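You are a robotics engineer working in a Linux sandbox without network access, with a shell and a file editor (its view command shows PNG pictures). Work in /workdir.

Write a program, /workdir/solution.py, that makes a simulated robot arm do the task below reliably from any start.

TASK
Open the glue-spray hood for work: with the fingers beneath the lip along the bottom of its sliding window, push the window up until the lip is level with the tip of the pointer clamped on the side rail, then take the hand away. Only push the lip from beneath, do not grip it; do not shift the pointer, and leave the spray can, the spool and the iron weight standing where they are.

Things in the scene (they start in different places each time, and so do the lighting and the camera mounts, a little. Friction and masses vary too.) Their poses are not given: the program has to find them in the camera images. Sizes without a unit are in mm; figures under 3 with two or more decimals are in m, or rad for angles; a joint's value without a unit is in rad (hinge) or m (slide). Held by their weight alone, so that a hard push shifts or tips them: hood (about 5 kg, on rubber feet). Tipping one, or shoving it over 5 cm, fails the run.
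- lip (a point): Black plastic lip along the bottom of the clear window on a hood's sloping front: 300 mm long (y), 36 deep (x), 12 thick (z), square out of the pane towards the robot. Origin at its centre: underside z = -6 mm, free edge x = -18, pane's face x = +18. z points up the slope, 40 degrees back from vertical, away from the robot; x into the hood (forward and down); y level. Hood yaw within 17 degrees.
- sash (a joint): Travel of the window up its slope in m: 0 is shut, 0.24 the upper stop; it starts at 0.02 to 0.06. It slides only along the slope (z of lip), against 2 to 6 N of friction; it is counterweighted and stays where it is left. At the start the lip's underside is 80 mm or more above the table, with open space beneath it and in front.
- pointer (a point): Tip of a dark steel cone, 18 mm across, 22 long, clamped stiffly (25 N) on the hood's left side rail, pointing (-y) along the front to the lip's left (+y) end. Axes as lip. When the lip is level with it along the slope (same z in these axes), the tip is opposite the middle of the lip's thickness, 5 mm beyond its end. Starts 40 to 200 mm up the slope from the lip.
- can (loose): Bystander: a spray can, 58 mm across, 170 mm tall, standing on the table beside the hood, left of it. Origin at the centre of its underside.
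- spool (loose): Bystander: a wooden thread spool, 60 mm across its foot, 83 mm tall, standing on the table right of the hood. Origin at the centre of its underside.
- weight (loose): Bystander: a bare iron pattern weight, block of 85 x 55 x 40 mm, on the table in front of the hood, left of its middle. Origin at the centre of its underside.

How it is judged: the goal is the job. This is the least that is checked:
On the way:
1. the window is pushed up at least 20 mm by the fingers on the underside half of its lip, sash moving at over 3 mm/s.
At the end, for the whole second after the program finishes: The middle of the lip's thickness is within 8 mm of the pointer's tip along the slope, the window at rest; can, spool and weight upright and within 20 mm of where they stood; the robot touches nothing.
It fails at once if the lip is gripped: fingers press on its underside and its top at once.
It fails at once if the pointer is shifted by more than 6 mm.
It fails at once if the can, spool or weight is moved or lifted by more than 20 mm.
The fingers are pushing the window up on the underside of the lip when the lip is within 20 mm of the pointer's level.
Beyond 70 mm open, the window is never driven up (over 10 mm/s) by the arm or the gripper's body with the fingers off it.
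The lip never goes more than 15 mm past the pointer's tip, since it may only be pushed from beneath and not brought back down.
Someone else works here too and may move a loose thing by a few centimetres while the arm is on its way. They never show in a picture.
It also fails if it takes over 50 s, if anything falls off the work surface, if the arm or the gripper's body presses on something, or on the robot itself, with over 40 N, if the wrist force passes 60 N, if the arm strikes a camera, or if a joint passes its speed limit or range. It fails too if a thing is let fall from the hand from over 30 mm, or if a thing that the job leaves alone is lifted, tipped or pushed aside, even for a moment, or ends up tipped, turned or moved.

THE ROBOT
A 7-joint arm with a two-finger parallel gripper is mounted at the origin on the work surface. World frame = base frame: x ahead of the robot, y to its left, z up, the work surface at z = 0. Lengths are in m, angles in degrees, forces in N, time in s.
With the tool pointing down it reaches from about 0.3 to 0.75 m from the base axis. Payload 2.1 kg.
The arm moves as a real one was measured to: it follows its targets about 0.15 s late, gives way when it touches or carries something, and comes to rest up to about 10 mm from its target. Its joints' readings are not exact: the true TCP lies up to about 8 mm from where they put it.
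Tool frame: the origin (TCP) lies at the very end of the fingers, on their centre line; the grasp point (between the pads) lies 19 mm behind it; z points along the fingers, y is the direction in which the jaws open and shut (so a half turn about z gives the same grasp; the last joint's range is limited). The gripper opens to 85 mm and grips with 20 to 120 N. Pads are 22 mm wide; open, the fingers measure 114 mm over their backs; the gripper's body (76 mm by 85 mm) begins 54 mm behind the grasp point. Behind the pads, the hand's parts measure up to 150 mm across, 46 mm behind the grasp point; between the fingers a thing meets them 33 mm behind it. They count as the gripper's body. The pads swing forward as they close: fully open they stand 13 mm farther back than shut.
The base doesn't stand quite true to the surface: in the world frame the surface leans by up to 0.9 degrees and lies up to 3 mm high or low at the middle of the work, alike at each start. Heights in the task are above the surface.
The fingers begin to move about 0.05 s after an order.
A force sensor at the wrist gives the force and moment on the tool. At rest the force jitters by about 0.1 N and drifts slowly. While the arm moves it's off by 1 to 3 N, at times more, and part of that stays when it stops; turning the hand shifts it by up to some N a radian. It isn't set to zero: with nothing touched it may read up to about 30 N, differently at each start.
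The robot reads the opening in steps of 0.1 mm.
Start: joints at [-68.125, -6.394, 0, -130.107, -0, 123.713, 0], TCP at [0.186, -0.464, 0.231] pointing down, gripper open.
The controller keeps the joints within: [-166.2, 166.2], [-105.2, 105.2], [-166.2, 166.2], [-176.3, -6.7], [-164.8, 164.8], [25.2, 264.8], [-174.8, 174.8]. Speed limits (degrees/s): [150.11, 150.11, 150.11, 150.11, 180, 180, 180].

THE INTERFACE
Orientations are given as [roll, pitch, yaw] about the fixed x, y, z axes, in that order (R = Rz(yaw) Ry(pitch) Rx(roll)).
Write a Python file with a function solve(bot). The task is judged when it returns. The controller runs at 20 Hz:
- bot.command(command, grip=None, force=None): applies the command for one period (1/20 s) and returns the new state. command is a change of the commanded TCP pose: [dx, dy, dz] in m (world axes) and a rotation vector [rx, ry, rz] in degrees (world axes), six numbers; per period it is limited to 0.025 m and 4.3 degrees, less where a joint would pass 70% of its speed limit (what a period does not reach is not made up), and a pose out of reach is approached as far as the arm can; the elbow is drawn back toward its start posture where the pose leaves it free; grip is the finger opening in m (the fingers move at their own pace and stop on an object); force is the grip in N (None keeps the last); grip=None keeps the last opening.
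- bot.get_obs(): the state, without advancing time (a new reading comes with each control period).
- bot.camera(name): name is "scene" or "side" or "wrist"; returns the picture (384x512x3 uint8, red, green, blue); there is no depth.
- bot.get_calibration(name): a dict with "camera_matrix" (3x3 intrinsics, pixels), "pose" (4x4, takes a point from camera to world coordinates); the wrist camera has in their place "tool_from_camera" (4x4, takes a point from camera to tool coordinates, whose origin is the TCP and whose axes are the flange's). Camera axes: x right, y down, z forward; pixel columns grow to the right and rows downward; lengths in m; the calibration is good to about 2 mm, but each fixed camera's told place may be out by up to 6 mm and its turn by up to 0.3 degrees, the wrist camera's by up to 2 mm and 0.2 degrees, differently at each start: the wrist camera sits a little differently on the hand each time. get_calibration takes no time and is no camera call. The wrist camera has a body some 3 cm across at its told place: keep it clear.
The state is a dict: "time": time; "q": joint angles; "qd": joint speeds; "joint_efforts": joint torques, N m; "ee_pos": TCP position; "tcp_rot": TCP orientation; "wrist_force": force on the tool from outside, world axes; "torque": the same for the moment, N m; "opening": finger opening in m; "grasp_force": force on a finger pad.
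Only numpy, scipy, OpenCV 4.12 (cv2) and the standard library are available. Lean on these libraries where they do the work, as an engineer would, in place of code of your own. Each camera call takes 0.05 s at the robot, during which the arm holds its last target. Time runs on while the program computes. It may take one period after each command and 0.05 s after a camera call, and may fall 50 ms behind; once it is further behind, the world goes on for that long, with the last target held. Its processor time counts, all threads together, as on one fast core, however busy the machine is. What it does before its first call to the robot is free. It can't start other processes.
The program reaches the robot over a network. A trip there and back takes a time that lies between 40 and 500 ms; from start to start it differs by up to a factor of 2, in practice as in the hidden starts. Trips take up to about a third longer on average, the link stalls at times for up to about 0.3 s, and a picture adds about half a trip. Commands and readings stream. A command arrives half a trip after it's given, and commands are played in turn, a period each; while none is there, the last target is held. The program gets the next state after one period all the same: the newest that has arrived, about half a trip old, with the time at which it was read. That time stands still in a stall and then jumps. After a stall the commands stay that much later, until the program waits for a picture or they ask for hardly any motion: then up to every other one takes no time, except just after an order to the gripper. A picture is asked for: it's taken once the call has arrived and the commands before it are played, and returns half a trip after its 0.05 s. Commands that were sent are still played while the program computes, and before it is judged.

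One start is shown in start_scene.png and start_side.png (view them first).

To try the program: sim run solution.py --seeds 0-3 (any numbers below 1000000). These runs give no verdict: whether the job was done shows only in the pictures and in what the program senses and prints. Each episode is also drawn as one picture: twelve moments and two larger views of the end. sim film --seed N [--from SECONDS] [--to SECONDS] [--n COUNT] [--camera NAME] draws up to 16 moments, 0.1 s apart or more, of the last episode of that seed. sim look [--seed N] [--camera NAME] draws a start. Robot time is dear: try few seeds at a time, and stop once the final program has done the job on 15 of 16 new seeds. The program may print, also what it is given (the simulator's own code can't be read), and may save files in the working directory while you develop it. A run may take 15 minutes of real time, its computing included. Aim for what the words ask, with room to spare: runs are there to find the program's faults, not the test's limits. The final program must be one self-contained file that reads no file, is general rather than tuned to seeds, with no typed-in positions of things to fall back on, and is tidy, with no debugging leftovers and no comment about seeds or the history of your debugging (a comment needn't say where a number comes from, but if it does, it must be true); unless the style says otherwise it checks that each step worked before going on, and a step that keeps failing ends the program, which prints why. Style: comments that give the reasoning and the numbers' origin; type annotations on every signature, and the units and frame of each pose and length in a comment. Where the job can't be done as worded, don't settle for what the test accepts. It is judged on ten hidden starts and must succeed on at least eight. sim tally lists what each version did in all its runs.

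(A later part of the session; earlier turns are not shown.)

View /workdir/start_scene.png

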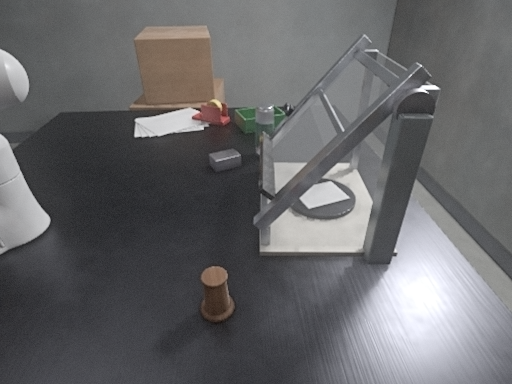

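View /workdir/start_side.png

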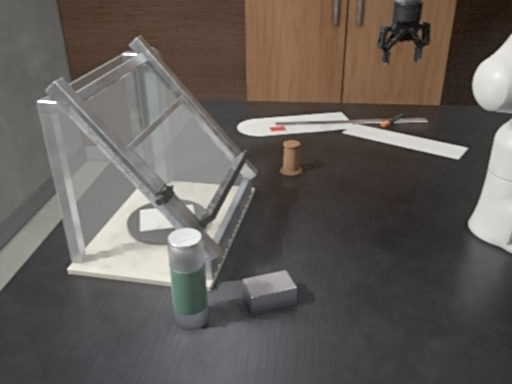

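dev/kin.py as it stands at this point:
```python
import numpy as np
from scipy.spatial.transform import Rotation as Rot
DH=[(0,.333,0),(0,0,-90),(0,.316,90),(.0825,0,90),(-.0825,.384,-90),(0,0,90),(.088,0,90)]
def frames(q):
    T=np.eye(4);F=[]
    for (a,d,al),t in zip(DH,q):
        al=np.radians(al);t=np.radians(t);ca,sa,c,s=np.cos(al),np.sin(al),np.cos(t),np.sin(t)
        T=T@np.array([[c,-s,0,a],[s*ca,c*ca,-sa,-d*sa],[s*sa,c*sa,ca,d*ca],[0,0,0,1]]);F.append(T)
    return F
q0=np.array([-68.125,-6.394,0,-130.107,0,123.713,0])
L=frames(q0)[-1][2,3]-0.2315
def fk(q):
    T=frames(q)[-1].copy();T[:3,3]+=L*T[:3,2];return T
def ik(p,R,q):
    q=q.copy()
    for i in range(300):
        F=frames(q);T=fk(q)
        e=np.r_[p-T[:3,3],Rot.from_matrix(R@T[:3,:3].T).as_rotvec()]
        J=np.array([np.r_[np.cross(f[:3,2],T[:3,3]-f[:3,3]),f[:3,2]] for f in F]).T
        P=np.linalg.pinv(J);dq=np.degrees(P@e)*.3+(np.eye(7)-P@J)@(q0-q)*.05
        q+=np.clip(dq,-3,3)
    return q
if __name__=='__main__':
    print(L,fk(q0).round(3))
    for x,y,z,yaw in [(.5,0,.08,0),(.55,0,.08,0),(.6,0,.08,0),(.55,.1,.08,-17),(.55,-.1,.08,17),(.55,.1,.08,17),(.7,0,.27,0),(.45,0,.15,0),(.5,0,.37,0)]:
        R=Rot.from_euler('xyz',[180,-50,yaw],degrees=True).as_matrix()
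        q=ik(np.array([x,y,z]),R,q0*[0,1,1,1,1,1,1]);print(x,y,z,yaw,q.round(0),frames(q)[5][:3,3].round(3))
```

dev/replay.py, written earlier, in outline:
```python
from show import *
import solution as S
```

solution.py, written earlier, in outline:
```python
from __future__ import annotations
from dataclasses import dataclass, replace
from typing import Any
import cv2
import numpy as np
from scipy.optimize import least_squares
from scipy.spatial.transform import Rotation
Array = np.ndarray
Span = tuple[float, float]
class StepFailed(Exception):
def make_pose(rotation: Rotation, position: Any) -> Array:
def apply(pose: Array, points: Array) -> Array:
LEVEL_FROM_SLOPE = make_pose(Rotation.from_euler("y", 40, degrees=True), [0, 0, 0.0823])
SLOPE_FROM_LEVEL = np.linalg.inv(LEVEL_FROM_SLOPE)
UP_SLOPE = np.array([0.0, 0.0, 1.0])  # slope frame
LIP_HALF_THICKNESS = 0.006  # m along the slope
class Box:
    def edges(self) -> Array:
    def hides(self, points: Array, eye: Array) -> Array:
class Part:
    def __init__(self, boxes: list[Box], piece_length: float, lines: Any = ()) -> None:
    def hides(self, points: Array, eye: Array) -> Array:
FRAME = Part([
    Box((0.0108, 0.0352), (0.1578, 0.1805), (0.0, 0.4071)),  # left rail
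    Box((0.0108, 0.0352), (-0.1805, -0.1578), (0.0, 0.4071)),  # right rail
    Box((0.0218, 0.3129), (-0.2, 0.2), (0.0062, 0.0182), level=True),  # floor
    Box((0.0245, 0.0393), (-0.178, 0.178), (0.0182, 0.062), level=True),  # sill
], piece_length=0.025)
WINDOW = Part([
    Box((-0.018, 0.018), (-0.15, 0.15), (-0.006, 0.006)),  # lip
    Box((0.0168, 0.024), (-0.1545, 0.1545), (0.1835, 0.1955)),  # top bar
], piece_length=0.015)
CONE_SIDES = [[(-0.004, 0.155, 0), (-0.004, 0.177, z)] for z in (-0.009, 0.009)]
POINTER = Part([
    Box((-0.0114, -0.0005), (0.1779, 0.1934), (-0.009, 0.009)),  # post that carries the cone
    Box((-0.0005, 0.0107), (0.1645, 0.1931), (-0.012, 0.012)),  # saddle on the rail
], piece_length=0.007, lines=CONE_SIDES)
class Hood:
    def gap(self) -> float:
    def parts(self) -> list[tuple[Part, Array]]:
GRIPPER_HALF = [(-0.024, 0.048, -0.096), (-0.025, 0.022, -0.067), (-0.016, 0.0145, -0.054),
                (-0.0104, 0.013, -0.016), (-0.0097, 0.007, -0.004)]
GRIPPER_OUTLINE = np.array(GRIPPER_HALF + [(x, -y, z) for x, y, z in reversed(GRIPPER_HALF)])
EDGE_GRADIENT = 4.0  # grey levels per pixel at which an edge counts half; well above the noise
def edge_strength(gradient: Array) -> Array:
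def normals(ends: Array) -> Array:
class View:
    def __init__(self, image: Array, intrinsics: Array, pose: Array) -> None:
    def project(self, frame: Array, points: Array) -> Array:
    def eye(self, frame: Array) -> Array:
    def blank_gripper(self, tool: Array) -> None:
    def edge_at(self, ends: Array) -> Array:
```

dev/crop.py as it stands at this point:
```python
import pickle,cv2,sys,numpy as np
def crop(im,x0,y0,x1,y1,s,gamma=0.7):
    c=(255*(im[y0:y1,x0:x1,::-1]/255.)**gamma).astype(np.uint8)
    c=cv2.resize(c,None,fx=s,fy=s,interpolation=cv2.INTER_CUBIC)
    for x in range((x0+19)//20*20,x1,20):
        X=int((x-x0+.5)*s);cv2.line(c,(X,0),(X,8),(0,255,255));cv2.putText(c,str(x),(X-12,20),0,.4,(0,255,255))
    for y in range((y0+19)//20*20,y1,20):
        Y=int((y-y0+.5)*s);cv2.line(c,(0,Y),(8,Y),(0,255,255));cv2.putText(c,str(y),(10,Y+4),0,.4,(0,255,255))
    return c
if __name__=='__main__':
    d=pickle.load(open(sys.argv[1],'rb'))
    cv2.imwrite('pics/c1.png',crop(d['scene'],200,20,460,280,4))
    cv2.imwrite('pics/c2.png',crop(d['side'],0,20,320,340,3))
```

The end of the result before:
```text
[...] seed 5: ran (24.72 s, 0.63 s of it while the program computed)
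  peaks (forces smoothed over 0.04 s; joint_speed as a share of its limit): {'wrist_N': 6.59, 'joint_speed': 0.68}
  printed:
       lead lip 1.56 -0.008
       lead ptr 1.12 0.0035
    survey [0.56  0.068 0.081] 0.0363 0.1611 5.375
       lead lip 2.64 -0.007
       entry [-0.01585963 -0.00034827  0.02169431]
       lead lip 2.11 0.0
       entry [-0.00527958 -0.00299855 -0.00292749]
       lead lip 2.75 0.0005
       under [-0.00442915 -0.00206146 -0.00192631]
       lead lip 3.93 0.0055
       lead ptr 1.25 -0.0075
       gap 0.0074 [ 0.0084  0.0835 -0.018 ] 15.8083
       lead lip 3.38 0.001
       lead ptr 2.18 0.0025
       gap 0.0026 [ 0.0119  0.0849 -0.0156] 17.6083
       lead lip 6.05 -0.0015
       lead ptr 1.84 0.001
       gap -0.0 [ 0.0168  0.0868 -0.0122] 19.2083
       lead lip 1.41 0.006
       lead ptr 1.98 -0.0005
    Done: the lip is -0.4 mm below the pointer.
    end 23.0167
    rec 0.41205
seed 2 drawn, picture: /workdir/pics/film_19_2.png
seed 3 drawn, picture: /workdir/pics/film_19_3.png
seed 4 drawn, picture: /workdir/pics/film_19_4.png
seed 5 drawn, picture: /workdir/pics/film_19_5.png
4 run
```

```bash
cd /workdir; python3 dev/replay.py 0.44459 v | grep -v lead | tail -n +15; python3 dev/replay.py 0.41205 v | grep -v lead | sed -n '1,8p;22,200p'
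```

View /workdir/pics/film_19_5.png

```text
2.17 [-237. -291.  107.] [-248.7 -364.7   64.6] [ -54.  -25.   10. -141.    7.  124.    3.] [-5.3 -3.4 -6.4]
2.37 [-226. -234.  138.] [-239.9 -311.5   93.5] [ -50.  -28.   12. -142.    8.  125.    5.] [-3.5 -3.5 -6.9]
2.58 [-214. -170.  147.] [-229.6 -252.3  123.9] [ -45.  -30.   15. -142.    9.  127.    8.] [-4.  -3.4 -6.9]
2.77 [-203. -109.  155.] [-218.1 -190.5  142. ] [ -40.  -31.   19. -142.   10.  129.   11.] [-5.4 -3.7 -6.1]
2.97 [-193.  -52.  163.] [-206.4 -129.   148.2] [ -35.  -31.   22. -143.   10.  133.   14.] [-4.7 -0.4 -7.6]
3.17 [-183.   -1.  169.] [-200.6  -67.6  154.9] [ -31.  -31.   26. -143.   10.  138.   18.] [-4.7 -2.8 -5.6]
3.37 [-175.   40.  175.] [-194.1  -20.4  158.5] [ -29.  -29.   30. -143.    8.  142.   21.] [-4.2 -2.1 -6.1]
3.57 [-170.   71.  179.] [-185.6   22.5  164.3] [ -27.  -26.   33. -141.    4.  145.   25.] [-3.9 -2.8 -5.9]
3.77 [-166.   90.  182.] [-177.9   56.4  169.7] [ -27.  -23.   36. -139.   -1.  147.   29.] [-4.3 -2.6 -6.7]
3.97 [-165.   94.  182.] [-172.1   79.   173.6] [ -27.  -21.   38. -137.   -5.  148.   32.] [-3.8 -3.3 -7.1]
3.97 [-165.   94.  182.] [-172.1   79.   173.6] [ -27.  -21.   38. -137.   -5.  148.   32.] [-3.8 -3.3 -7.1]
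4.38 [-165.   94.  182.] [-167.5   89.4  176.4] [ -26.  -19.   38. -135.   -8.  149.   34.] [-4.  -3.1 -6.7]
5.08 [-162.   94.  180.] [-167.7   89.5  177.1] [ -23.  -18.   35. -135.  -11.  149.   36.] [-4.  -2.9 -6.7]
5.28 [-147.   93.  171.] [-166.8   89.2  177.2] [ -22.  -18.   34. -135.  -12.  149.   37.] [-4.5 -3.  -6.2]
5.48 [-124.   91.  157.] [-155.1   89.3  170. ] [ -22.  -16.   34. -137.  -17.  153.   41.] [-3.9 -3.1 -6.2]
5.67 [-96.  89. 140.] [-133.6   86.1  156.2] [ -26.  -14.   37. -140.  -28.  161.   51.] [-4.4 -3.4 -5.6]
5.88 [-65.  86. 122.] [-110.3   85.4  141.5] [ -41.  -13.   48. -141.  -51.  169.   72.] [-4.  -3.6 -7.3]
6.08 [-48.  85.  96.] [-93.6  87.3 131.5] [ -60.  -13.   66. -139.  -76.  173.   98.] [-4.7 -2.9 -6.7]
6.28 [-44.  85.  66.] [-80.7  85.1 113.6] [ -73.  -12.   79. -137.  -98.  172.  120.] [-4.5 -4.  -7.7]
6.48 [-41.  85.  44.] [-75.7  82.7  89.4] [ -74.  -10.   82. -138. -107.  167.  129.] [-4.4 -3.1 -7.4]
6.66 [-40.  85.  33.] [-74.1  83.6  73.3] [ -71.   -5.   82. -140. -111.  161.  132.] [-4.5 -3.3 -6.9]
6.88 [-40.  85.  32.] [-71.5  85.4  54.2] [ -65.    0.   77. -142. -114.  157.  133.] [-4.1 -2.6 -7.1]
7.08 [-40.  85.  32.] [-69.4  86.1  48.1] [ -60.    2.   72. -142. -115.  156.  134.] [-4.3 -3.3 -6.9]
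7.5 [-39.  85.  32.] [-68.4  86.5  45.2] [ -50.    2.   62. -142. -115.  156.  134.] [-4.2 -3.1 -6.8]
7.69 [-37.  84.  30.] [-68.3  86.9  45.3] [ -49.    2.   61. -142. -115.  156.  134.] [-4.2 -2.9 -6.6]
7.9 [-31.  84.  25.] [-67.4  86.1  46. ] [ -46.    2.   58. -142. -116.  156.  135.] [-4.1 -2.6 -6.5]
8.1 [-24.  82.  19.] [-64.8  84.7  44.8] [ -42.    2.   54. -142. -118.  154.  138.] [-4.2 -3.4 -6.9]
8.3 [-18.  81.  14.] [-58.7  82.8  38.4] [ -38.    4.   51. -142. -122.  151.  141.] [-4.5 -2.6 -6.5]
8.48 [-13.  80.  10.] [-51.7  81.7  32.3] [ -34.    6.   48. -143. -125.  148.  143.] [-4.8 -3.  -7.1]
8.69 [-11.  80.   8.] [-44.6  81.2  26.4] [ -31.    8.   45. -143. -127.  146.  146.] [-3.8 -3.  -7. ]
8.89 [-11.  80.   8.] [-40.6  81.1  23.1] [ -28.    9.   42. -143. -129.  144.  147.] [-4.2 -2.9 -6.9]
9.1 [-11.  80.   8.] [-39.6  81.   21.1] [ -25.    9.   39. -143. -129.  144.  148.] [-4.3 -3.1 -6.5]
9.5 [-9. 81.  9.] [-37.8  81.1  20.4] [ -20.    9.   35. -143. -129.  144.  149.] [-4.3 -3.1 -6.8]
9.69 [-4. 84. 15.] [-37.5  81.3  21. ] [ -19.    9.   34. -142. -129.  144.  149.] [-4.4 -3.2 -6.8]
9.91 [-1. 85. 17.] [-34.9  81.4  30.3] [ -18.    9.   32. -142. -130.  144.  149.] [-4.8 -3.4 -7.1]
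10.11 [-1. 85. 17.] [-33.   82.2  37.8] [ -16.    9.   30. -141. -130.  144.  149.] [-4.2 -3.1 -7. ]
10.31 [-1. 85. 17.] [-32.5  82.7  37.1] [ -14.    9.   28. -141. -130.  144.  149.] [-4.2 -3.1 -7.1]
10.71 [ 1. 87. 14.] [-31.8  83.1  36.7] [ -11.    9.   25. -141. -130.  145.  150.] [-4.3 -3.1 -6.9]
10.91 [ 4. 89. 12.] [-31.6  84.   35.6] [ -11.    9.   25. -140. -130.  145.  150.] [-4.6 -3.1 -7.2]
11.12 [ 4. 89. 12.] [-28.9  85.8  33.6] [ -10.    9.   23. -140. -130.  147.  150.] [-4.5 -3.3 -6.7]
11.31 [ 4. 89. 12.] [-27.1  86.4  31.9] [  -9.   10.   22. -139. -131.  148.  150.] [-4.2 -3.2 -7. ]
the pointer does not show clearly
A [0.5603 0.0676 0.0811] 0.0363 0.1248
F [0.5603 0.0676 0.0811] 0.0363 0.1248
B [0.5634 0.0697 0.0807] 0.0278 0.1248
B [0.5687 0.0794 0.0797] 0.0294 0.1248
C [0.5586 0.0711 0.0768] 0.1492 0.0101
C [0.5564 0.0701 0.0753] 0.1601 0.0013
C [0.5564 0.0699 0.076 ] 0.1616 -0.0008
3.52 [-196.  -39.  167.] [-219.4 -130.6  145.6] [ -29.  -35.   22. -146.   13.  135.   10.] [ 3.5 -8.4 -0.8]
3.68 [-184.    5.  175.] [-213.   -86.3  153.3] [ -26.  -35.   25. -147.   13.  138.   12.] [ 3.1 -7.5 -0.3]
3.93 [-176.   40.  182.] [-199.5  -26.   161. ] [ -23.  -32.   29. -146.   12.  144.   15.] [ 1.9 -9.  -0.6]
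4.13 [-170.   64.  186.] [-189.3    8.6  168.8] [ -21.  -29.   32. -144.    9.  147.   18.] [ 2.4 -8.4 -1.4]
4.33 [-167.   75.  188.] [-180.3   41.5  175. ] [ -21.  -25.   34. -142.    5.  149.   21.] [ 2.6 -8.4  0.2]
4.51 [-167.   75.  188.] [-174.3   60.2  179. ] [ -20.  -23.   35. -140.    2.  151.   23.] [ 2.4 -8.5 -1. ]
4.72 [-167.   75.  188.] [-169.8   70.   181.8] [ -20.  -21.   35. -139.   -1.  151.   25.] [ 2.9 -8.9 -0.6]
5.42 [-166.   75.  188.] [-169.2   70.5  182.8] [ -17.  -20.   32. -139.   -4.  151.   27.] [ 2.8 -9.1 -0.8]
5.62 [-158.   76.  181.] [-169.3   70.6  182.8] [ -16.  -20.   32. -139.   -4.  151.   27.] [ 2.9 -9.2 -0.8]
5.83 [-141.   77.  167.] [-167.2   71.   182.5] [ -16.  -20.   32. -139.   -6.  152.   28.] [ 1.7 -9.3  0.6]
6.03 [-118.   79.  148.] [-154.7   71.8  171.9] [ -16.  -19.   32. -141.  -10.  157.   33.] [ 2.6 -9.8 -0.3]
6.22 [-91.  81. 126.] [-135.3   75.1  153.9] [ -21.  -17.   37. -145.  -20.  165.   42.] [ 2.4 -9.1 -1.1]
6.42 [-63.  84. 103.] [-116.5   81.2  141.9] [ -37.  -16.   51. -146.  -34.  175.   57.] [ 3.5 -9.2 -2.1]
6.61 [-47.  85.  74.] [-105.    96.   142.1] [ -56.  -19.   68. -146.  -38.  186.   65.] [ 3.3 -9.3 -0. ]
6.82 [-44.  85.  44.] [-87.  109.6 114.7] [ -73.  -31.   86. -149.  -32.  199.   70.] [ 2.5 -8.2 -0.6]
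7.03 [-41.  85.  23.] [-63.9  89.7  64.9] [ -78.  -43.   95. -153.  -25.  206.   73.] [ 4.5 -9.3 -2. ]
7.22 [-39.  85.  12.] [-57.6  84.2  42. ] [ -78.  -50.   99. -154.  -20.  210.   74.] [ 2.8 -9.4 -1.5]
7.42 [-39.  85.  12.] [-55.2  83.7  26.2] [ -78.  -52.  101. -155.  -17.  211.   75.] [ 2.9 -9.5 -1.5]
7.62 [-39.  85.  12.] [-54.4  82.8  21.4] [ -78.  -53.  102. -156.  -15.  212.   75.] [ 3.1 -9.2 -1.7]
8.14 [-39.  85.  11.] [-54.4  82.8  22.9] [ -78.  -53.  103. -156.  -15.  212.   75.] [ 3.1 -9.  -1.5]
8.34 [-36.  85.   7.] [-54.4  82.8  22.9] [ -78.  -53.  103. -156.  -15.  212.   75.] [ 3.  -9.  -1.5]
8.53 [-31.  85.  -0.] [-54.1  83.3  21.5] [ -79.  -53.  103. -156.  -14.  212.   75.] [ 3.  -9.  -1.4]
8.73 [-26.  85.  -7.] [-51.5  84.4  14.2] [ -79.  -54.  105. -156.  -13.  213.   75.] [ 3.5 -9.  -1. ]
8.94 [-24.  85. -10.] [-46.7  83.6   6.2] [ -80.  -56.  107. -156.  -11.  215.   75.] [ 2.8 -8.7 -0.9]
9.13 [-24.  85. -10.] [-42.9  82.2   0. ] [ -81.  -58.  108. -156.   -9.  216.   75.] [ 2.8 -8.7 -1.5]
9.28 [-24.  85. -10.] [-41.4  81.1  -1.5] [ -81.  -59.  109. -156.   -8.  217.   75.] [ 2.9 -9.1 -1.6]
9.92 [-22.  85. -10.] [-41.   81.1  -0.9] [ -81.  -59.  109. -156.   -8.  217.   75.] [ 2.9 -9.1 -1.4]
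10.13 [-12.  86.  -9.] [-41.1  81.2  -0.9] [ -81.  -59.  109. -156.   -8.  217.   75.] [ 2.9 -9.  -1.3]
10.32 [ 3. 87. -9.] [-39.2  81.7  -0.1] [ -81.  -59.  109. -156.   -8.  217.   76.] [ 2.4 -9.  -1.3]
10.53 [17. 88. -8.] [-28.4  82.2   0.9] [ -83.  -60.  110. -154.   -8.  217.   76.] [ 2.7 -8.9 -1.3]
10.73 [25. 88. -7.] [-12.7  82.1   2.2] [ -86.  -62.  112. -151.   -7.  217.   77.] [ 3.  -8.6 -1.1]
10.9 [26. 88. -7.] [-0.9 82.3  2.9] [ -87.  -64.  113. -149.   -7.  217.   78.] [ 2.7 -9.1 -1.8]
11.12 [26. 88. -7.] [ 7.4 82.7  3.6] [ -89.  -66.  114. -148.   -7.  217.   79.] [ 3.5 -9.1 -1.5]
11.65 [26. 88. -7.] [ 8.  83.1  3.7] [ -89.  -66.  114. -148.   -7.  218.   79.] [ 3.1 -9.1 -1.4]
11.83 [26. 88. -4.] [ 8.  83.1  3.7] [ -89.  -66.  114. -148.   -7.  218.   79.] [ 3.  -9.  -1.6]
12.05 [26. 88.  2.] [ 8.  83.3  3.8] [ -89.  -66.  114. -148.   -7.  218.   79.] [ 3.  -9.  -1.5]
12.25 [26. 88. 10.] [ 8.1 84.1  6.5] [ -89.  -66.  113. -148.   -7.  218.   79.] [ 3.2 -8.9 -1.6]
12.45 [26. 88. 21.] [ 8.5 83.9 13.5] [ -89.  -66.  113. -147.   -7.  218.   79.] [-0.2 -8.9 -5.5]
12.65 [27. 88. 33.] [ 8.5 83.8 17.2] [ -89.  -66.  112. -147.   -8.  218.   79.] [ 0.1 -9.4 -6.9]
12.85 [27. 88. 46.] [ 8.7 83.9 30.3] [ -90.  -66.  111. -146.   -9.  218.   79.] [-1.2 -9.2 -6.2]
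13.03 [28. 88. 60.] [ 8.9 84.1 41.8] [ -90.  -65.  110. -146.  -10.  218.   79.] [-2.  -9.8 -6.9]
13.25 [28. 88. 73.] [ 9.3 84.5 56.6] [ -91.  -64.  109. -144.  -12.  217.   79.] [-1.4 -9.5 -6.8]
13.45 [28. 88. 86.] [10.1 85.  70.1] [ -92.  -62.  108. -143.  -14.  217.   79.] [-1.3 -9.7 -6.2]
13.64 [29. 88. 98.] [10.6 85.3 82.9] [ -93.  -61.  107. -142.  -15.  216.   78.] [-1.3 -9.7 -6.7]
13.85 [ 29.  89. 108.] [11.2 85.6 95.9] [ -94.  -59.  107. -141.  -16.  214.   77.] [-1.4 -9.8 -6.2]
14.05 [ 29.  89. 116.] [ 11.7  86.  107. ] [ -95.  -57.  106. -140.  -17.  213.   76.] [ -1.1 -10.   -6.6]
14.24 [ 29.  89. 121.] [ 12.1  86.2 115.9] [ -96.  -56.  106. -139.  -18.  212.   75.] [-0.9 -9.5 -6.2]
14.45 [ 30.  89. 123.] [ 12.5  86.4 123. ] [ -97.  -55.  106. -138.  -19.  212.   75.] [-1.2 -9.7 -6.1]
14.64 [ 30.  89. 123.] [ 12.6  86.5 126.9] [ -97.  -54.  106. -138.  -19.  211.   74.] [-0.8 -9.7 -6. ]
14.83 [ 30.  89. 123.] [ 12.5  86.5 128.2] [ -97.  -54.  106. -138.  -19.  211.   74.] [-0.3 -9.6 -5.9]
15.05 [ 30.  89. 123.] [ 12.5  86.4 128.3] [ -97.  -54.  106. -138.  -19.  211.   74.] [-0.4 -9.5 -6.1]
15.25 [ 30.  89. 123.] [ 12.5  86.4 128.3] [ -97.  -54.  106. -138.  -19.  211.   74.] [-0.6 -9.5 -6.2]
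15.44 [ 30.  89. 123.] [ 12.5  86.3 128.4] [ -97.  -54.  106. -138.  -19.  211.   73.] [-0.  -9.3 -6.3]
16.01 [ 29.  89. 126.] [ 12.5  86.4 128.4] [ -97.  -54.  106. -138.  -19.  211.   73.] [ 0.5 -9.1 -6.2]
16.22 [ 29.  89. 130.] [ 12.5  86.4 128.6] [ -97.  -54.  106. -138.  -19.  211.   73.] [-0.  -9.4 -6.4]
16.44 [ 29.  89. 130.] [ 12.5  86.4 132.3] [ -97.  -53.  106. -137.  -19.  211.   73.] [-0.1 -9.4 -6.4]
16.64 [ 29.  89. 130.] [ 12.5  86.4 136.5] [ -98.  -52.  106. -137.  -19.  210.   72.] [ 1.3 -8.6 -5.9]
16.84 [ 29.  89. 130.] [ 12.5  86.4 136.8] [ -98.  -52.  106. -137.  -19.  210.   72.] [ 1.2 -8.8 -5.9]
17.04 [ 29.  89. 130.] [ 12.5  86.4 136.8] [ -98.  -52.  106. -137.  -19.  210.   72.] [ 1.2 -8.9 -5.8]
17.24 [ 29.  89. 130.] [ 12.5  86.4 136.8] [ -98.  -52.  106. -137.  -19.  210.   72.] [ 1.2 -8.9 -5.9]
17.76 [ 29.  89. 131.] [ 12.5  86.4 136.8] [ -98.  -52.  106. -137.  -19.  210.   72.] [ 1.2 -8.9 -5.9]
17.97 [ 29.  89. 133.] [ 12.5  86.4 136.8] [ -98.  -52.  106. -137.  -19.  210.   72.] [ 1.  -8.8 -6.4]
18.17 [ 29.  89. 133.] [ 12.5  86.4 137.9] [ -98.  -52.  106. -137.  -19.  210.   72.] [ 0.9 -9.  -6.2]
18.37 [ 29.  89. 133.] [ 12.5  86.5 138.9] [ -98.  -52.  106. -137.  -19.  210.   72.] [ 1.1 -8.8 -6.1]
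18.56 [ 29.  89. 133.] [ 12.5  86.5 138.9] [ -98.  -52.  106. -137.  -19.  210.   72.] [ 1.2 -8.8 -6. ]
18.76 [ 29.  89. 133.] [ 12.5  86.5 138.9] [ -98.  -52.  106. -137.  -19.  210.   72.] [ 1.2 -8.9 -6. ]
19.27 [ 29.  88. 132.] [ 12.5  86.5 138.9] [ -98.  -52.  106. -137.  -19.  210.   72.] [ 1.1 -8.9 -6. ]
19.47 [ 27.  87. 126.] [ 12.5  86.5 138.9] [ -98.  -52.  106. -137.  -19.  210.   72.] [ 1.1 -8.8 -6. ]
19.65 [ 22.  85. 114.] [ 12.5  86.5 138.8] [ -98.  -52.  106. -137.  -19.  210.   72.] [ 1.  -9.2 -5.2]
19.84 [16. 82. 99.] [ 12.6  85.7 137.9] [ -98.  -52.  106. -137.  -19.  210.   72.] [ 3.  -8.7 -1.3]
20.05 [-1. 82. 97.] [ 11.   81.3 125.7] [ -97.  -52.  106. -138.  -19.  210.   72.] [ 2.8 -9.5 -1.2]
20.27 [-19.  82.  96.] [  4.1  81.1 108.3] [ -95.  -52.  106. -141.  -19.  210.   72.] [ 3.7 -9.2 -2.1]
20.47 [-32.  82.  96.] [-12.   81.9 111.1] [ -91.  -52.  103. -143.  -18.  210.   72.] [ 3.1 -8.7 -1.3]
20.67 [-38.  82.  96.] [-30.2  83.5 112.6] [ -87.  -50.  100. -146.  -18.  210.   71.] [ 3.  -9.6 -1.8]
20.87 [-38.  82.  96.] [-43.4  84.  111.9] [ -84.  -49.   98. -148.  -18.  210.   70.] [ 3.1 -9.  -1. ]
21.07 [-38.  82.  96.] [-49.1  83.7 110.8] [ -83.  -48.   98. -149.  -18.  210.   69.] [ 2.8 -9.  -1.2]
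21.27 [-39.  82.  97.] [-49.6  82.8 111. ] [ -83.  -48.   98. -149.  -17.  210.   69.] [ 3.2 -9.  -1.2]
21.46 [-55.  82. 108.] [-49.7  82.3 111.8] [ -83.  -48.   98. -149.  -17.  210.   68.] [ 3.3 -9.  -1.4]
21.66 [-81.  81. 129.] [-51.6  80.7 115.1] [ -83.  -48.   97. -149.  -17.  209.   68.] [ 4.1 -9.6 -3. ]
21.86 [-108.   80.  150.] [-72.7  79.9 148.4] [ -76.  -42.   89. -148.  -19.  201.   64.] [ 4.9 -9.  -2. ]
22.03 [-124.   79.  162.] [-109.3   81.   192. ] [ -63.  -32.   75. -145.  -23.  187.   59.] [ 1.1 -8.6  1.1]
22.27 [-124.   79.  162.] [-130.8   70.4  192.9] [ -40.  -21.   53. -143.  -20.  171.   48.] [ 1.6 -9.3  0.6]
22.47 [-124.   79.  162.] [-133.2   74.1  179.9] [ -30.  -18.   45. -142.  -16.  165.   41.] [ 2.7 -8.9 -0.6]
```

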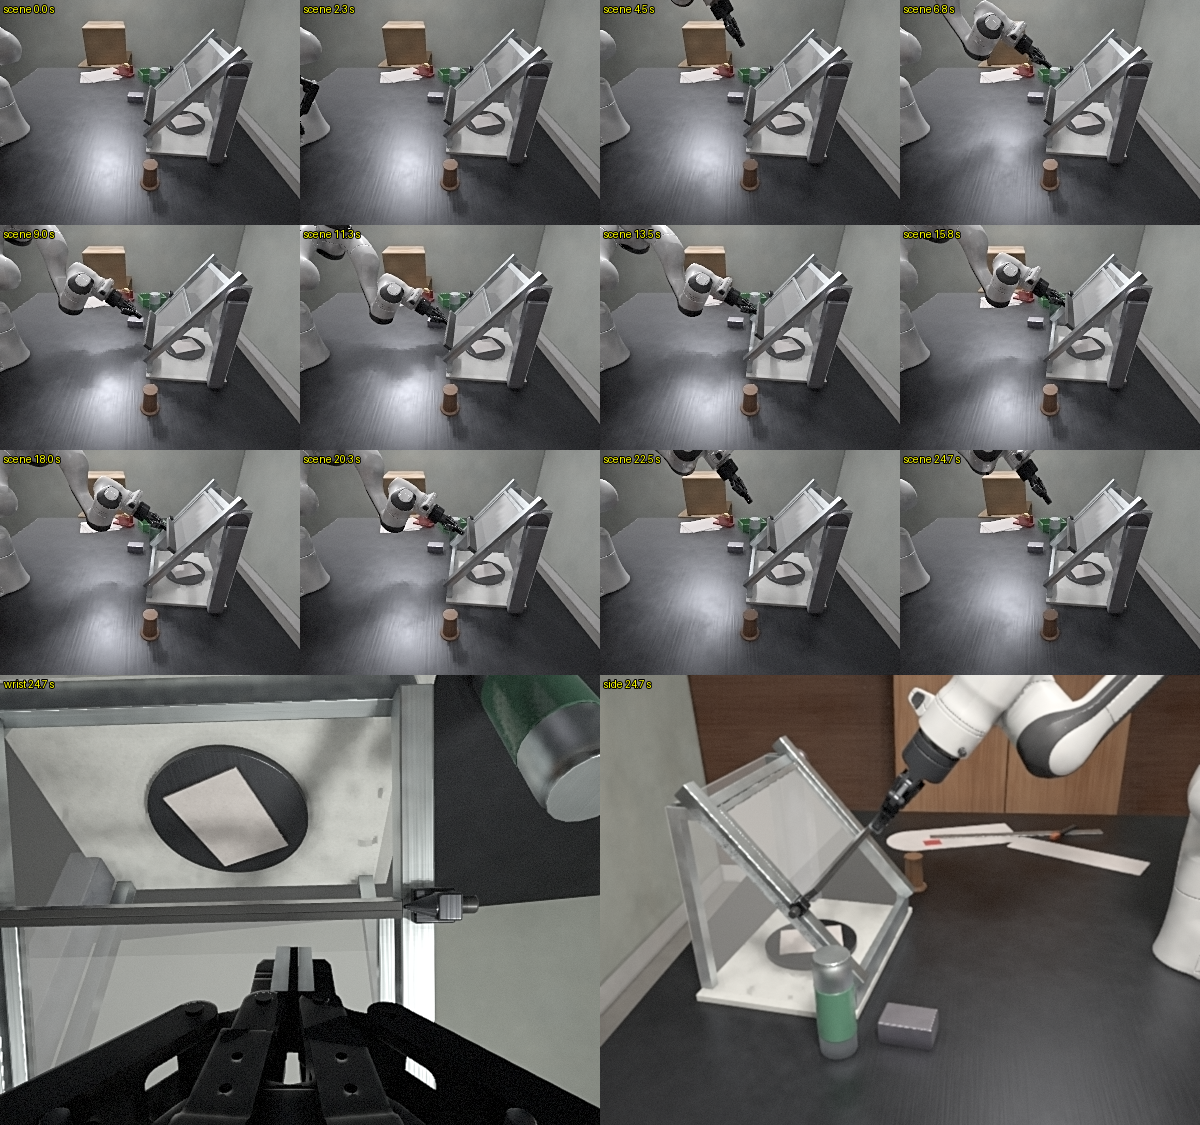

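```bash
cd /workdir; cat > dev/t6.py <<'E'
import sys,pickle,glob;sys.path.insert(0,'dev')
from kin import *
def jac(q):
    F=frames(q);T=fk(q);return np.array([np.r_[np.cross(f[:3,2],T[:3,3]-f[:3,3]),f[:3,2]] for f in F]).T,T
def simstep(q,cmd,w,lam=1e-3):
    J,T=jac(q);p=T[:3,3]+cmd[:3];R=Rot.from_rotvec(cmd[3:],degrees=True).as_matrix()@T[:3,:3];qq=q.copy()
    n=np.linalg.svd(J)[2][-1];qq=qq+n*(n@(w*(q0-q)))*.05
    for i in range(3):
        J,T=jac(qq);e=np.r_[p-T[:3,3],Rot.from_matrix(R@T[:3,:3].T).as_rotvec()]
        qq=qq+np.degrees(J.T@np.linalg.solve(J@J.T+lam**2*np.eye(6),e))
    s=np.max(np.abs(qq-q)/(np.array([150]*4+[180]*3)*.05))
    return q+(qq-q)*min(1,.7/max(s,1e-9)),s
if __name__=='__main__':
    A=[];b=[];logs=[pickle.load(open(f,'rb'))[0] for f in sorted(glob.glob('rec/*.pkl'))]
    for log in logs:
        for (c,o),(c2,o2) in zip(log,log[1:]):
            if .04<o2['time']-o['time']<.06:
                n=np.linalg.svd(jac(o['q'])[0])[2][-1]
                A.append(n*(q0-o['q']));b.append(n@(o2['q']-o['q'])/(o2['time']-o['time']))
    A=np.array(A);b=np.array(b);w=np.linalg.lstsq(A,b)[0];print(w.round(3),b.std(),(A@w-b).std())
    for w in (w,np.array([0,0,.7,0,0,0,0]),np.array([0,0,1,0,0,0,0])):
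      for log in logs:
        q=q0.copy();out=[]
        for i,(c,o) in enumerate(log):
            q,s=simstep(q,c,w)
            if i in(85,170): out+=[q.round(),log[i+6][1]['q'].round()]
        print(*out)
      print()
E
python3 dev/t6.py
```

```text
[-0.017  0.591  0.465  2.705  0.807 -0.164  0.   ] 7.761885940867172 4.372560128422889
[  24.    2.  -21. -168.   -0.  225.    1.] [  26.   -2.  -23. -170.    2.  221.   -2.] [  10.   21.   -9. -159.   -6.  238.    7.] [  10.   22.   -8. -159.   -4.  239.    7.]
[ -26.  -18.   41. -145.  -17.  168.   41.] [ -19.  -17.   35. -144.  -17.  163.   40.] [ -90.  -70.  116. -146.   -2.  221.   79.] [ -89.  -66.  114. -148.   -7.  217.   79.]
[ -65.  -27.   72. -157.  -11.  197.   43.] [ -61.  -23.   68. -157.  -14.  195.   42.] [-101.  -57.  114. -154.   -7.  226.   68.] [ -99.  -55.  112. -155.   -7.  223.   67.]
[   5.  -22.   15. -154.   12.  172.   -5.] [   4.  -22.   16. -155.   14.  172.   -7.] [  17.   25.    1. -153.    1.  237.    2.] [  18.   26.    1. -153.    2.  238.    1.]
[ -45.  -16.   53. -142.  -35.  171.   60.] [ -37.  -13.   45. -141.  -46.  167.   68.] [ -91.  -66.  109. -150.   -6.  219.   80.] [ -11.    9.   25. -141. -130.  145.  150.]

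[  39.   -8.  -34. -168.    8.  215.   -8.] [  26.   -2.  -23. -170.    2.  221.   -2.] [   9.   13.   -9. -161.   -8.  230.    7.] [  10.   22.   -8. -159.   -4.  239.    7.]
[ -26.  -18.   41. -145.  -17.  168.   41.] [ -19.  -17.   35. -144.  -17.  163.   40.] [ -82.  -92.  102. -144.  -27.  226.  118.] [ -89.  -66.  114. -148.   -7.  217.   79.]
[ -66.  -26.   73. -158.   -9.  197.   41.] [ -61.  -23.   68. -157.  -14.  195.   42.] [ -94.  -79.  103. -151.  -25.  231.  100.] [ -99.  -55.  112. -155.   -7.  223.   67.]
[  -1.  -23.   22. -153.   22.  171.  -13.] [   4.  -22.   16. -155.   14.  172.   -7.] [  21.   23.   -2. -154.    1.  235.    4.] [  18.   26.    1. -153.    2.  238.    1.]
[ -39.  -14.   47. -141.  -42.  169.   65.] [ -37.  -13.   45. -141.  -46.  167.   68.] [ -13.    9.   27. -140. -131.  146.  151.] [ -11.    9.   25. -141. -130.  145.  150.]

[  34.   -3.  -30. -168.    3.  220.   -2.] [  26.   -2.  -23. -170.    2.  221.   -2.] [   5.   16.   -4. -160.   -6.  234.    5.] [  10.   22.   -8. -159.   -4.  239.    7.]
[ -19.  -16.   34. -144.  -25.  167.   47.] [ -19.  -17.   35. -144.  -17.  163.   40.] [ -83.  -96.   93. -142.  -41.  231.  129.] [ -89.  -66.  114. -148.   -7.  217.   79.]
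[ -64.  -27.   69. -157.  -18.  196.   48.] [ -61.  -23.   68. -157.  -14.  195.   42.] [ -93.  -88.   98. -150.  -32.  235.  111.] [ -99.  -55.  112. -155.   -7.  223.   67.]
[   3.  -22.   18. -154.   17.  172.   -9.] [   4.  -22.   16. -155.   14.  172.   -7.] [  19.   25.   -0. -153.    1.  237.    3.] [  18.   26.    1. -153.    2.  238.    1.]
[ -26.  -11.   34. -140.  -49.  167.   70.] [ -37.  -13.   45. -141.  -46.  167.   68.] [   8.   10.    6. -139. -134.  146.  156.] [ -11.    9.   25. -141. -130.  145.  150.]
```

```bash
cd /workdir; cat > dev/mont.py <<'E'
from replay import *
import io,contextlib
kinds=sys.argv[1];ims=[]
for name in sys.argv[2:]:
    with contextlib.redirect_stdout(io.StringIO()): out,*_=replay(name)
    for kind in kinds:
        c=[o for o in out if o[0]==kind]
        if c: k,im,v,h=c[0]; ims.append(cv2.resize(draw(im,v,h),None,fx=.66,fy=.66,interpolation=cv2.INTER_AREA))
        else: ims.append(np.zeros((507,676,3),np.uint8))
while len(ims)%3: ims.append(ims[0]*0)
cv2.imwrite('pics/c1.png',np.vstack([np.hstack(ims[i:i+3]) for i in range(0,len(ims),3)]))
E
python3 dev/mont.py ABC 0.42517 0.40915 0.44459 0.41205
```

View /workdir/pics/c1.png

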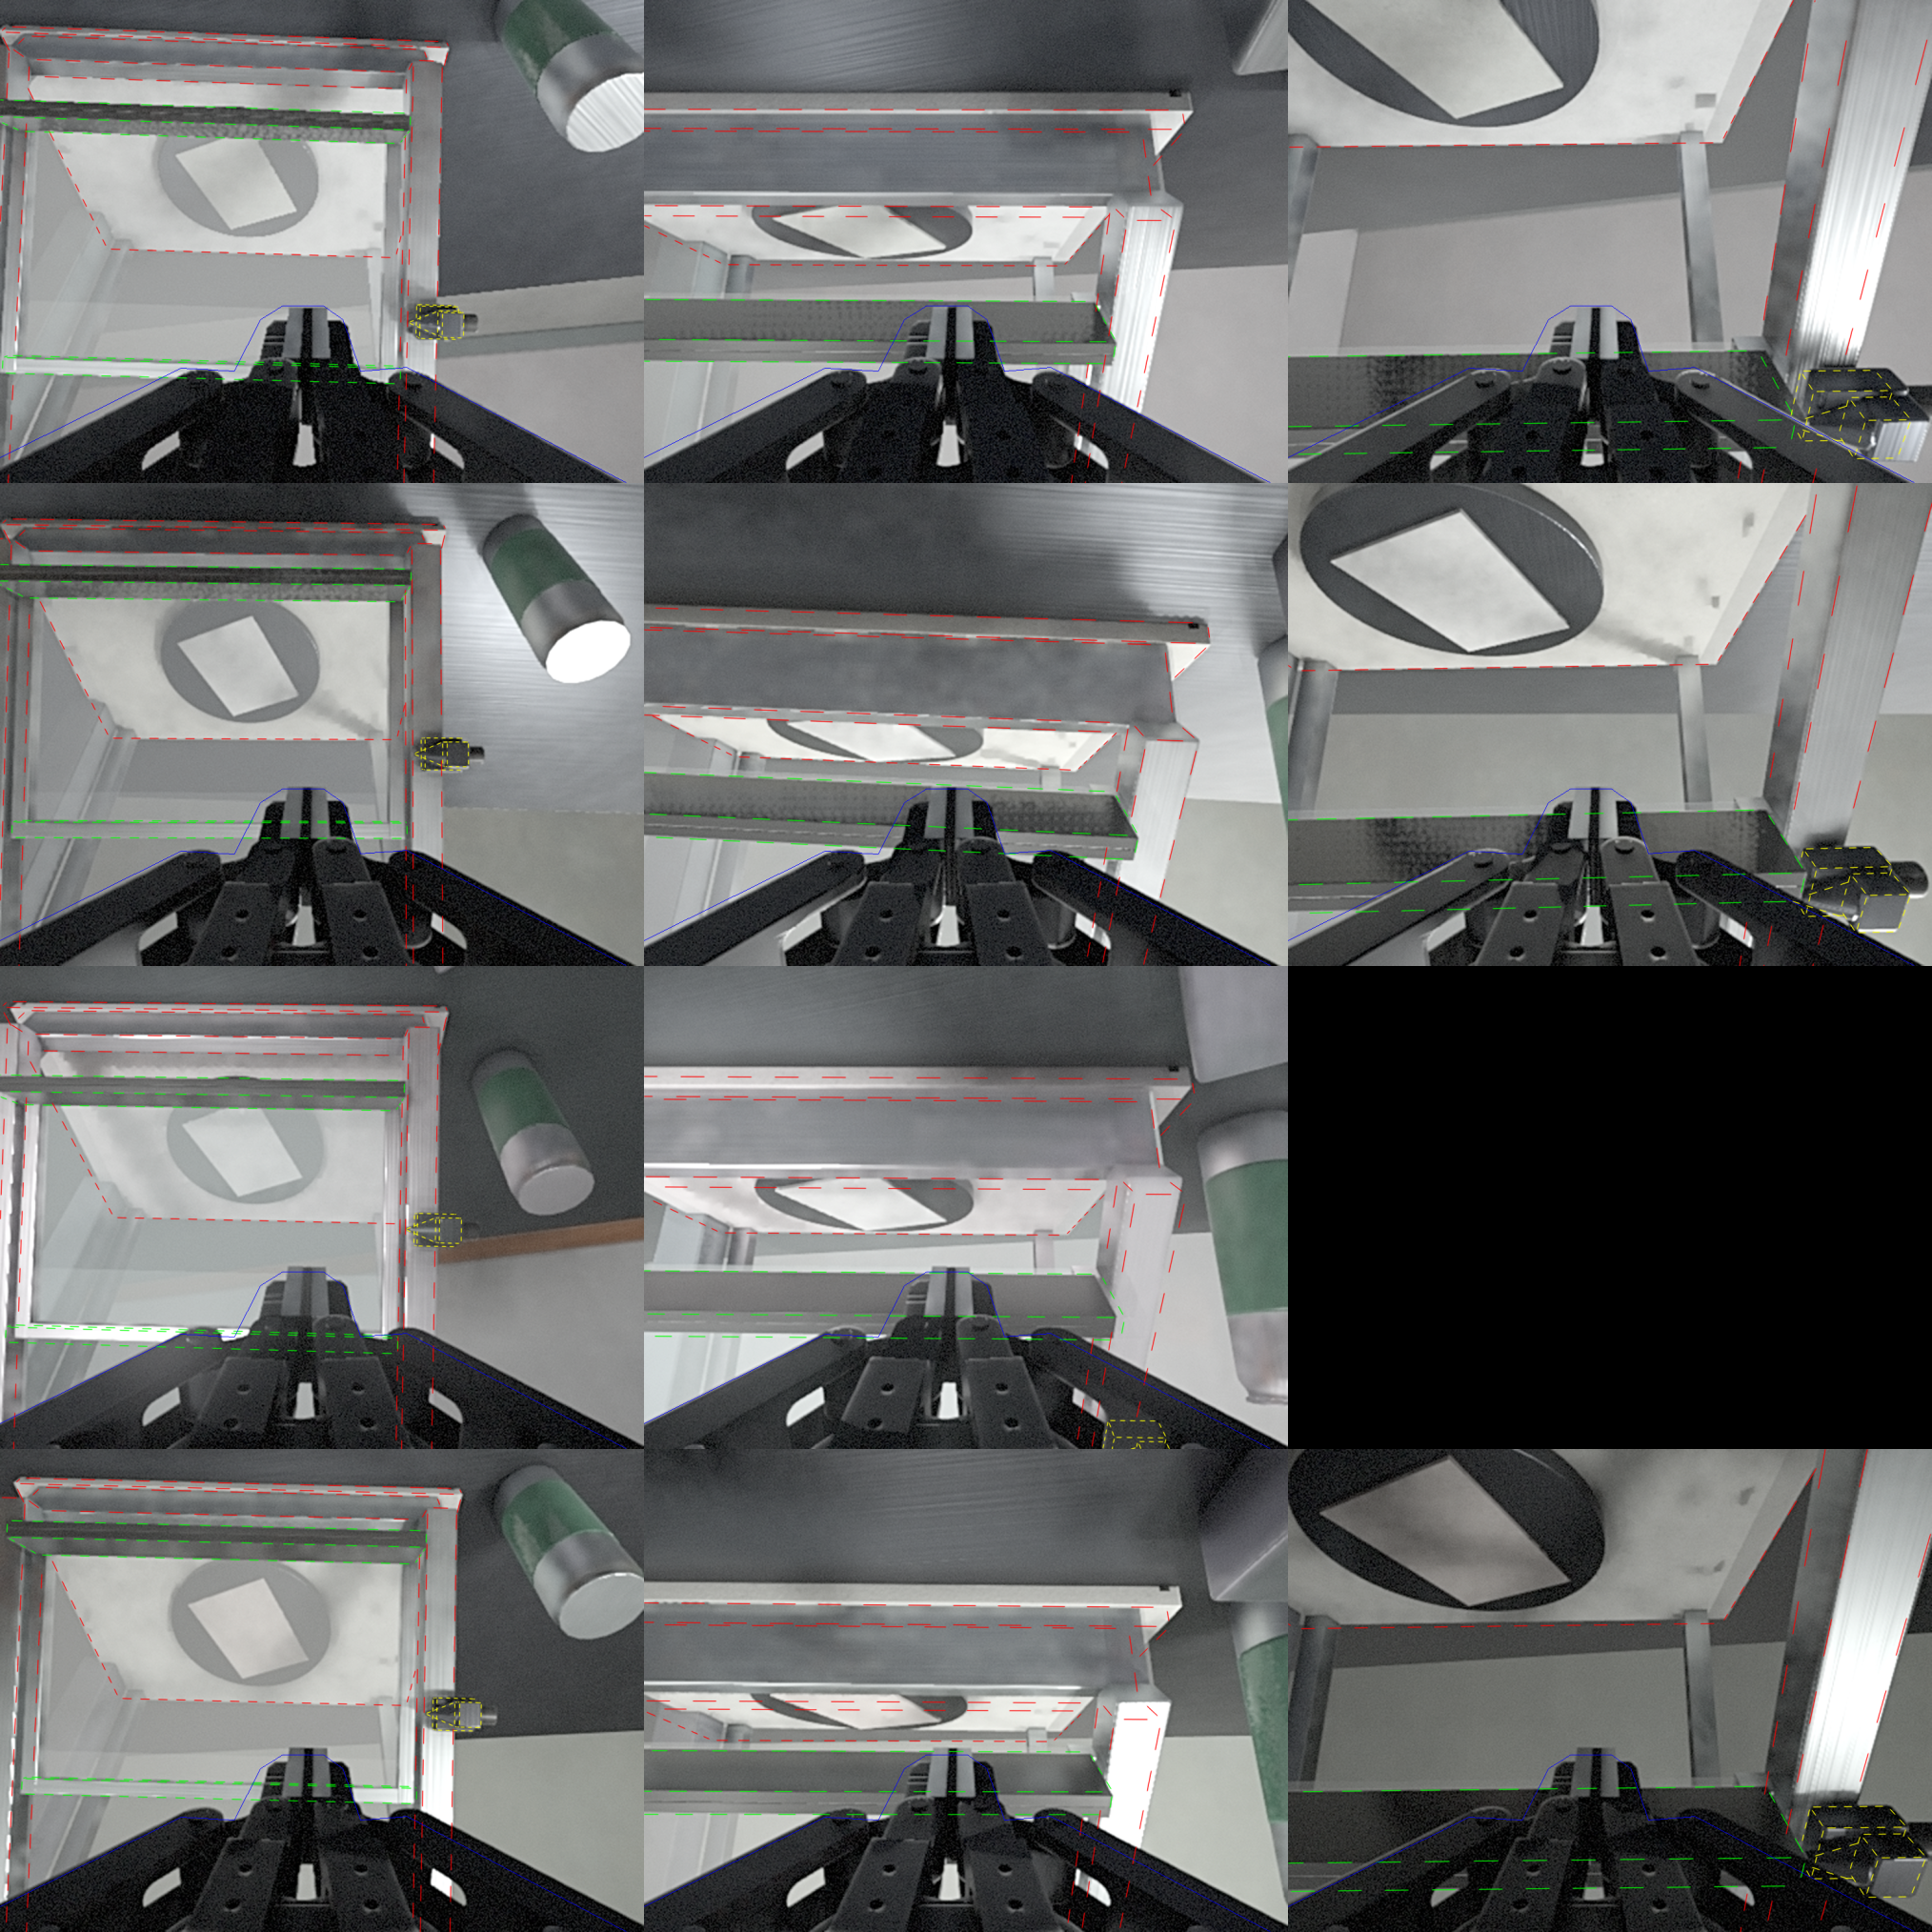

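```bash
cd /workdir; cat > dev/t7.py <<'E'
import sys;sys.path.insert(0,'dev');sys.path.insert(0,'.')
from t6 import *
import solution as S
from multiprocessing import Pool
class Bot:
    def __init__(s,w): s.q=q0.copy();s.w=w;s.tr=[]
    def get_obs(s):
        T=fk(s.q);return dict(time=len(s.tr)*.05,ee_pos=T[:3,3],tcp_rot=Rot.from_matrix(T[:3,:3]).as_euler('xyz',degrees=True),wrist_force=np.zeros(3))
    def command(s,c,**k):
        s.q,v=simstep(s.q,np.array(c),s.w);s.tr.append([*s.q,v]);return s.get_obs()
def radial(p,pitch):
    return S.make_pose(Rot.from_euler('xyz',[180,-pitch,np.degrees(np.arctan2(p[1],p[0]))],degrees=True),p)
def run(a):
    X,Y,yaw,s0,p,w=a;b=Bot(np.array(w));arm=S.Arm(b);h=S.Hood(S.standing_pose(X,Y,np.radians(yaw)),s0,p);S.PUSH_Y=PY
    aim=S.apply(h.pose,np.array([0,.07,.15]));u=aim[:2]/np.linalg.norm(aim[:2])
    vp=radial([*(aim[:2]-u*.095),aim[2]+.145],33.5)
    st=arm.tool();mid=(st[:3,3]+vp[:3,3])/2;mid[:2]*=.48/np.linalg.norm(mid[:2]);mid[2]=vp[2,3]
    arm.move([radial(mid,15),vp],.2);[arm.settle() for _ in range(2)];m=[len(b.tr)]
    e=S.hand_at(h,S.CLEAR_X,s0-S.ENTRY_DROP);up=S.hand_at(h,-.06,s0+.04)
    arm.move([radial(up[:3,3],50)],.1);arm.move([e],.06);[arm.settle() for _ in range(2)];m+=[len(b.tr)]
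    arm.move([S.hand_at(h,0,s0-.03)],.05);arm.settle();arm.move([S.hand_at(h,0,p-.018)],.045);[arm.settle() for _ in range(6)];m+=[len(b.tr)]
    arm.move([S.hand_at(h,0,p-.048),S.hand_at(h,-.05,p-.048)],.06);arm.move([S.hand_at(h,-.075,p+.07,0)],.07);arm.settle();m+=[len(b.tr)]
    t=np.array(b.tr);return f"{a[:5]} v {[round(float(t[i:j,7].max()),2) for i,j in zip([0]+m,m)]} "+' '.join(str(t[j-1,:7].round().astype(int)) for j in m[1:])+f" q4 {t[:,3].min():.0f} q6 {t[:,5].max():.0f}"
PY=float(sys.argv[1])
if __name__=='__main__':
    A=[(X,Y,yaw,s0,p,[0,.6,.6,.6,.6,.2,0]) for X in(.495,.575) for Y in(-.07,.1) for yaw in(-17,17) for s0,p in((.02,.07),(.06,.23))]
    for r in Pool(4).map(run,A): print(r)
E
OMP_NUM_THREADS=1 python3 dev/t7.py .08;echo; OMP_NUM_THREADS=1 python3 dev/t7.py 0
```

```text
(0.495, -0.07, -17, 0.02, 0.07) v [0.2, 0.34, 0.09, 0.24] [  27   27   -4 -164   36  243    9] [  26   24  -10 -156   31  233    4] [  28   -2   -7 -150   70  211  -40] q4 -168 q6 244
(0.495, -0.07, -17, 0.06, 0.23) v [0.2, 0.36, 0.09, 0.57] [  25   20   -4 -163   37  237    3] [  25   11  -14 -140   47  211  -23] [   8    6    3 -106  133  210 -119] q4 -165 q6 237
(0.495, -0.07, 17, 0.02, 0.07) v [0.22, 0.37, 0.09, 0.24] [ -16   27   -6 -171  -35  252   -9] [ -22   22    7 -164  -29  239   -6] [ -22   -9    0 -160  -67  212   36] q4 -176 q6 254
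(0.495, -0.07, 17, 0.06, 0.23) v [0.22, 0.39, 0.09, 0.56] [ -12   18   -9 -170  -36  244   -3] [ -16    5    6 -149  -43  214   21] [ -20   -3    9 -118 -129  208  114] q4 -174 q6 245
(0.495, 0.1, -17, 0.02, 0.07) v [0.21, 0.51, 0.07, 0.22] [  57   31   -4 -144   73  232   -5] [  53   30  -10 -138   69  226  -11] [  45   12   -2 -129   99  222  -55] q4 -163 q6 233
(0.495, 0.1, -17, 0.06, 0.23) v [0.21, 0.52, 0.09, 0.26] [  53   27   -4 -142   74  231  -12] [  32   21    2 -119   86  221  -50] [ 15  16  18 -96 120 227 -97] q4 -160 q6 231
(0.495, 0.1, 17, 0.02, 0.07) v [0.22, 0.35, 0.09, 0.2] [  30   27   -5 -170    7  253    5] [  26   22   -3 -161    6  239    2] [  24  -10    3 -164   18  204   -9] q4 -171 q6 253
(0.495, 0.1, 17, 0.06, 0.23) v [0.22, 0.37, 0.1, 0.57] [  30   18   -5 -169    6  243    3] [  26    6   -3 -148   10  210   -5] [  -6  -12   29 -141   16  180   -9] q4 -169 q6 244
(0.575, -0.07, -17, 0.02, 0.07) v [0.17, 1.11, 0.08, 0.27] [  29   29  -10 -152   34  234    5] [  26   29  -13 -142   31  225    1] [  37   10  -19 -134   75  205  -47] q4 -155 q6 234
(0.575, -0.07, -17, 0.06, 0.23) v [0.17, 1.54, 0.09, 0.55] [  29   25  -12 -149   35  228    1] [  41   24  -35 -126   37  200  -10] [  77   23  -79 -121   28  172   -1] q4 -152 q6 228
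(0.575, -0.07, 17, 0.02, 0.07) v [0.19, 0.41, 0.08, 0.24] [ -15   27   -4 -159  -34  242   -2] [ -21   26    9 -150  -29  231   -2] [ -27    2    9 -145  -67  208   40] q4 -163 q6 243
(0.575, -0.07, 17, 0.06, 0.23) v [0.19, 0.51, 0.09, 0.76] [ -12   21   -5 -157  -35  236    3] [ -27   15   18 -134  -43  207   21] [   4   12  -14  -98 -134  211  122] q4 -160 q6 237
(0.575, 0.1, -17, 0.02, 0.07) v [0.18, 3.01, 0.07, 0.25] [  65   37  -21 -133   72  220   -8] [  49   37  -13 -124   71  220  -20] [  32   22    4 -112  102  220  -66] q4 -150 q6 225
(0.575, 0.1, -17, 0.06, 0.23) v [0.18, 4.36, 0.13, 0.25] [  61   34  -20 -130   74  219  -17] [ 18  33  15 -97  90 223 -67] [   3   35   37  -71  111  236 -106] q4 -146 q6 236
(0.575, 0.1, 17, 0.02, 0.07) v [0.19, 0.74, 0.09, 0.17] [  24   27   -6 -159    0  242    3] [  19   26   -1 -149    1  231    1] [  20    0   -1 -151    4  201   -2] q4 -159 q6 242
(0.575, 0.1, 17, 0.06, 0.23) v [0.19, 0.99, 0.09, 1.35] [  25   21   -7 -157    0  234    3] [  20   16   -1 -133    2  205   -1] [  50    2  -32 -128    2  180   -1] q4 -157 q6 235

(0.495, -0.07, -17, 0.02, 0.07) v [0.2, 0.33, 0.09, 0.19] [   8   27   -3 -170   18  251    8] [   5   22   -5 -161   16  239    3] [   3   -9    4 -161   43  206  -24] q4 -172 q6 251
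(0.495, -0.07, -17, 0.06, 0.23) v [0.2, 0.35, 0.1, 1.23] [   6   18   -3 -169   18  242    4] [   4    7   -6 -147   25  211  -12] [   1    0    0 -114  138  202 -129] q4 -169 q6 243
(0.495, -0.07, 17, 0.02, 0.07) v [0.22, 0.37, 0.08, 0.25] [ -33   27   -6 -161  -52  243   -6] [ -40   24   11 -155  -45  232   -3] [ -42    0    9 -148  -83  216   44] q4 -172 q6 246
(0.495, -0.07, 17, 0.06, 0.23) v [0.22, 0.42, 0.08, 0.39] [ -28   21   -8 -160  -53  239    2] [ -32   11   10 -138  -63  215   32] [ -22    4    1 -110 -126  215  105] q4 -169 q6 240
(0.495, 0.1, -17, 0.02, 0.07) v [0.21, 0.4, 0.08, 0.25] [  47   27   -2 -159   59  238    7] [  48   25  -13 -152   52  230    2] [  47    2  -10 -144   88  218  -46] q4 -170 q6 239
(0.495, 0.1, -17, 0.06, 0.23) v [0.21, 0.41, 0.08, 0.34] [  43   21   -2 -157   59  235   -1] [  36   13  -10 -135   70  216  -36] [  23    6    1 -109  124  218 -101] q4 -167 q6 236
(0.495, 0.1, 17, 0.02, 0.07) v [0.22, 0.33, 0.09, 0.2] [   8   27   -4 -169  -12  252   -2] [   4   22    2 -161  -10  239   -2] [   6  -10   -4 -163  -27  205   15] q4 -171 q6 253
(0.495, 0.1, 17, 0.06, 0.23) v [0.22, 0.33, 0.1, 1.65] [  10   18   -6 -168  -13  243    0] [   4    7    4 -147  -16  210    8] [  51  -13  -44 -141  -32  182   19] q4 -169 q6 244
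(0.575, -0.07, -17, 0.02, 0.07) v [0.17, 0.54, 0.09, 0.19] [   9   28   -5 -158   19  240    5] [   8   27   -7 -147   18  229    1] [  15    3   -9 -146   48  203  -30] q4 -159 q6 240
(0.575, -0.07, -17, 0.06, 0.23) v [0.17, 0.71, 0.09, 2.77] [   9   22   -6 -156   20  233    2] [  14   17  -16 -132   25  204  -10] [ -16   12   20 -101  127  205 -121] q4 -156 q6 233
(0.575, -0.07, 17, 0.02, 0.07) v [0.19, 0.34, 0.08, 0.28] [ -31   29   -1 -150  -49  236    1] [ -38   29   14 -142  -44  225    2] [ -40   10   14 -132  -87  210   53] q4 -158 q6 237
(0.575, -0.07, 17, 0.06, 0.23) v [0.19, 0.43, 0.08, 0.49] [ -28   25   -1 -147  -51  231    8] [ -43   23   26 -122  -68  204   36] [  -1   19  -19  -90 -126  220  113] q4 -154 q6 233
(0.575, 0.1, -17, 0.02, 0.07) v [0.18, 0.87, 0.08, 0.29] [  45   30   -9 -147   54  231    1] [  45   31  -17 -139   51  222   -3] [  42   13  -12 -128   93  212  -56] q4 -157 q6 231
(0.575, 0.1, -17, 0.06, 0.23) v [0.18, 1.1, 0.1, 0.38] [  44   26  -10 -145   56  227   -6] [  34   24  -13 -116   79  209  -48] [   2   21   23  -88  122  223 -109] q4 -154 q6 227
(0.575, 0.1, 17, 0.02, 0.07) v [0.19, 0.51, 0.09, 0.16] [   4   28   -3 -157  -15  241    0] [   0   27    4 -147  -13  230   -1] [  -6    2    6 -147  -36  202   22] q4 -158 q6 241
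(0.575, 0.1, 17, 0.06, 0.23) v [0.19, 0.68, 0.09, 1.91] [   6   22   -3 -155  -16  234    2] [  -5   17   11 -132  -18  204    7] [ -66   13   73 -127  -35  179   20] q4 -155 q6 234
```

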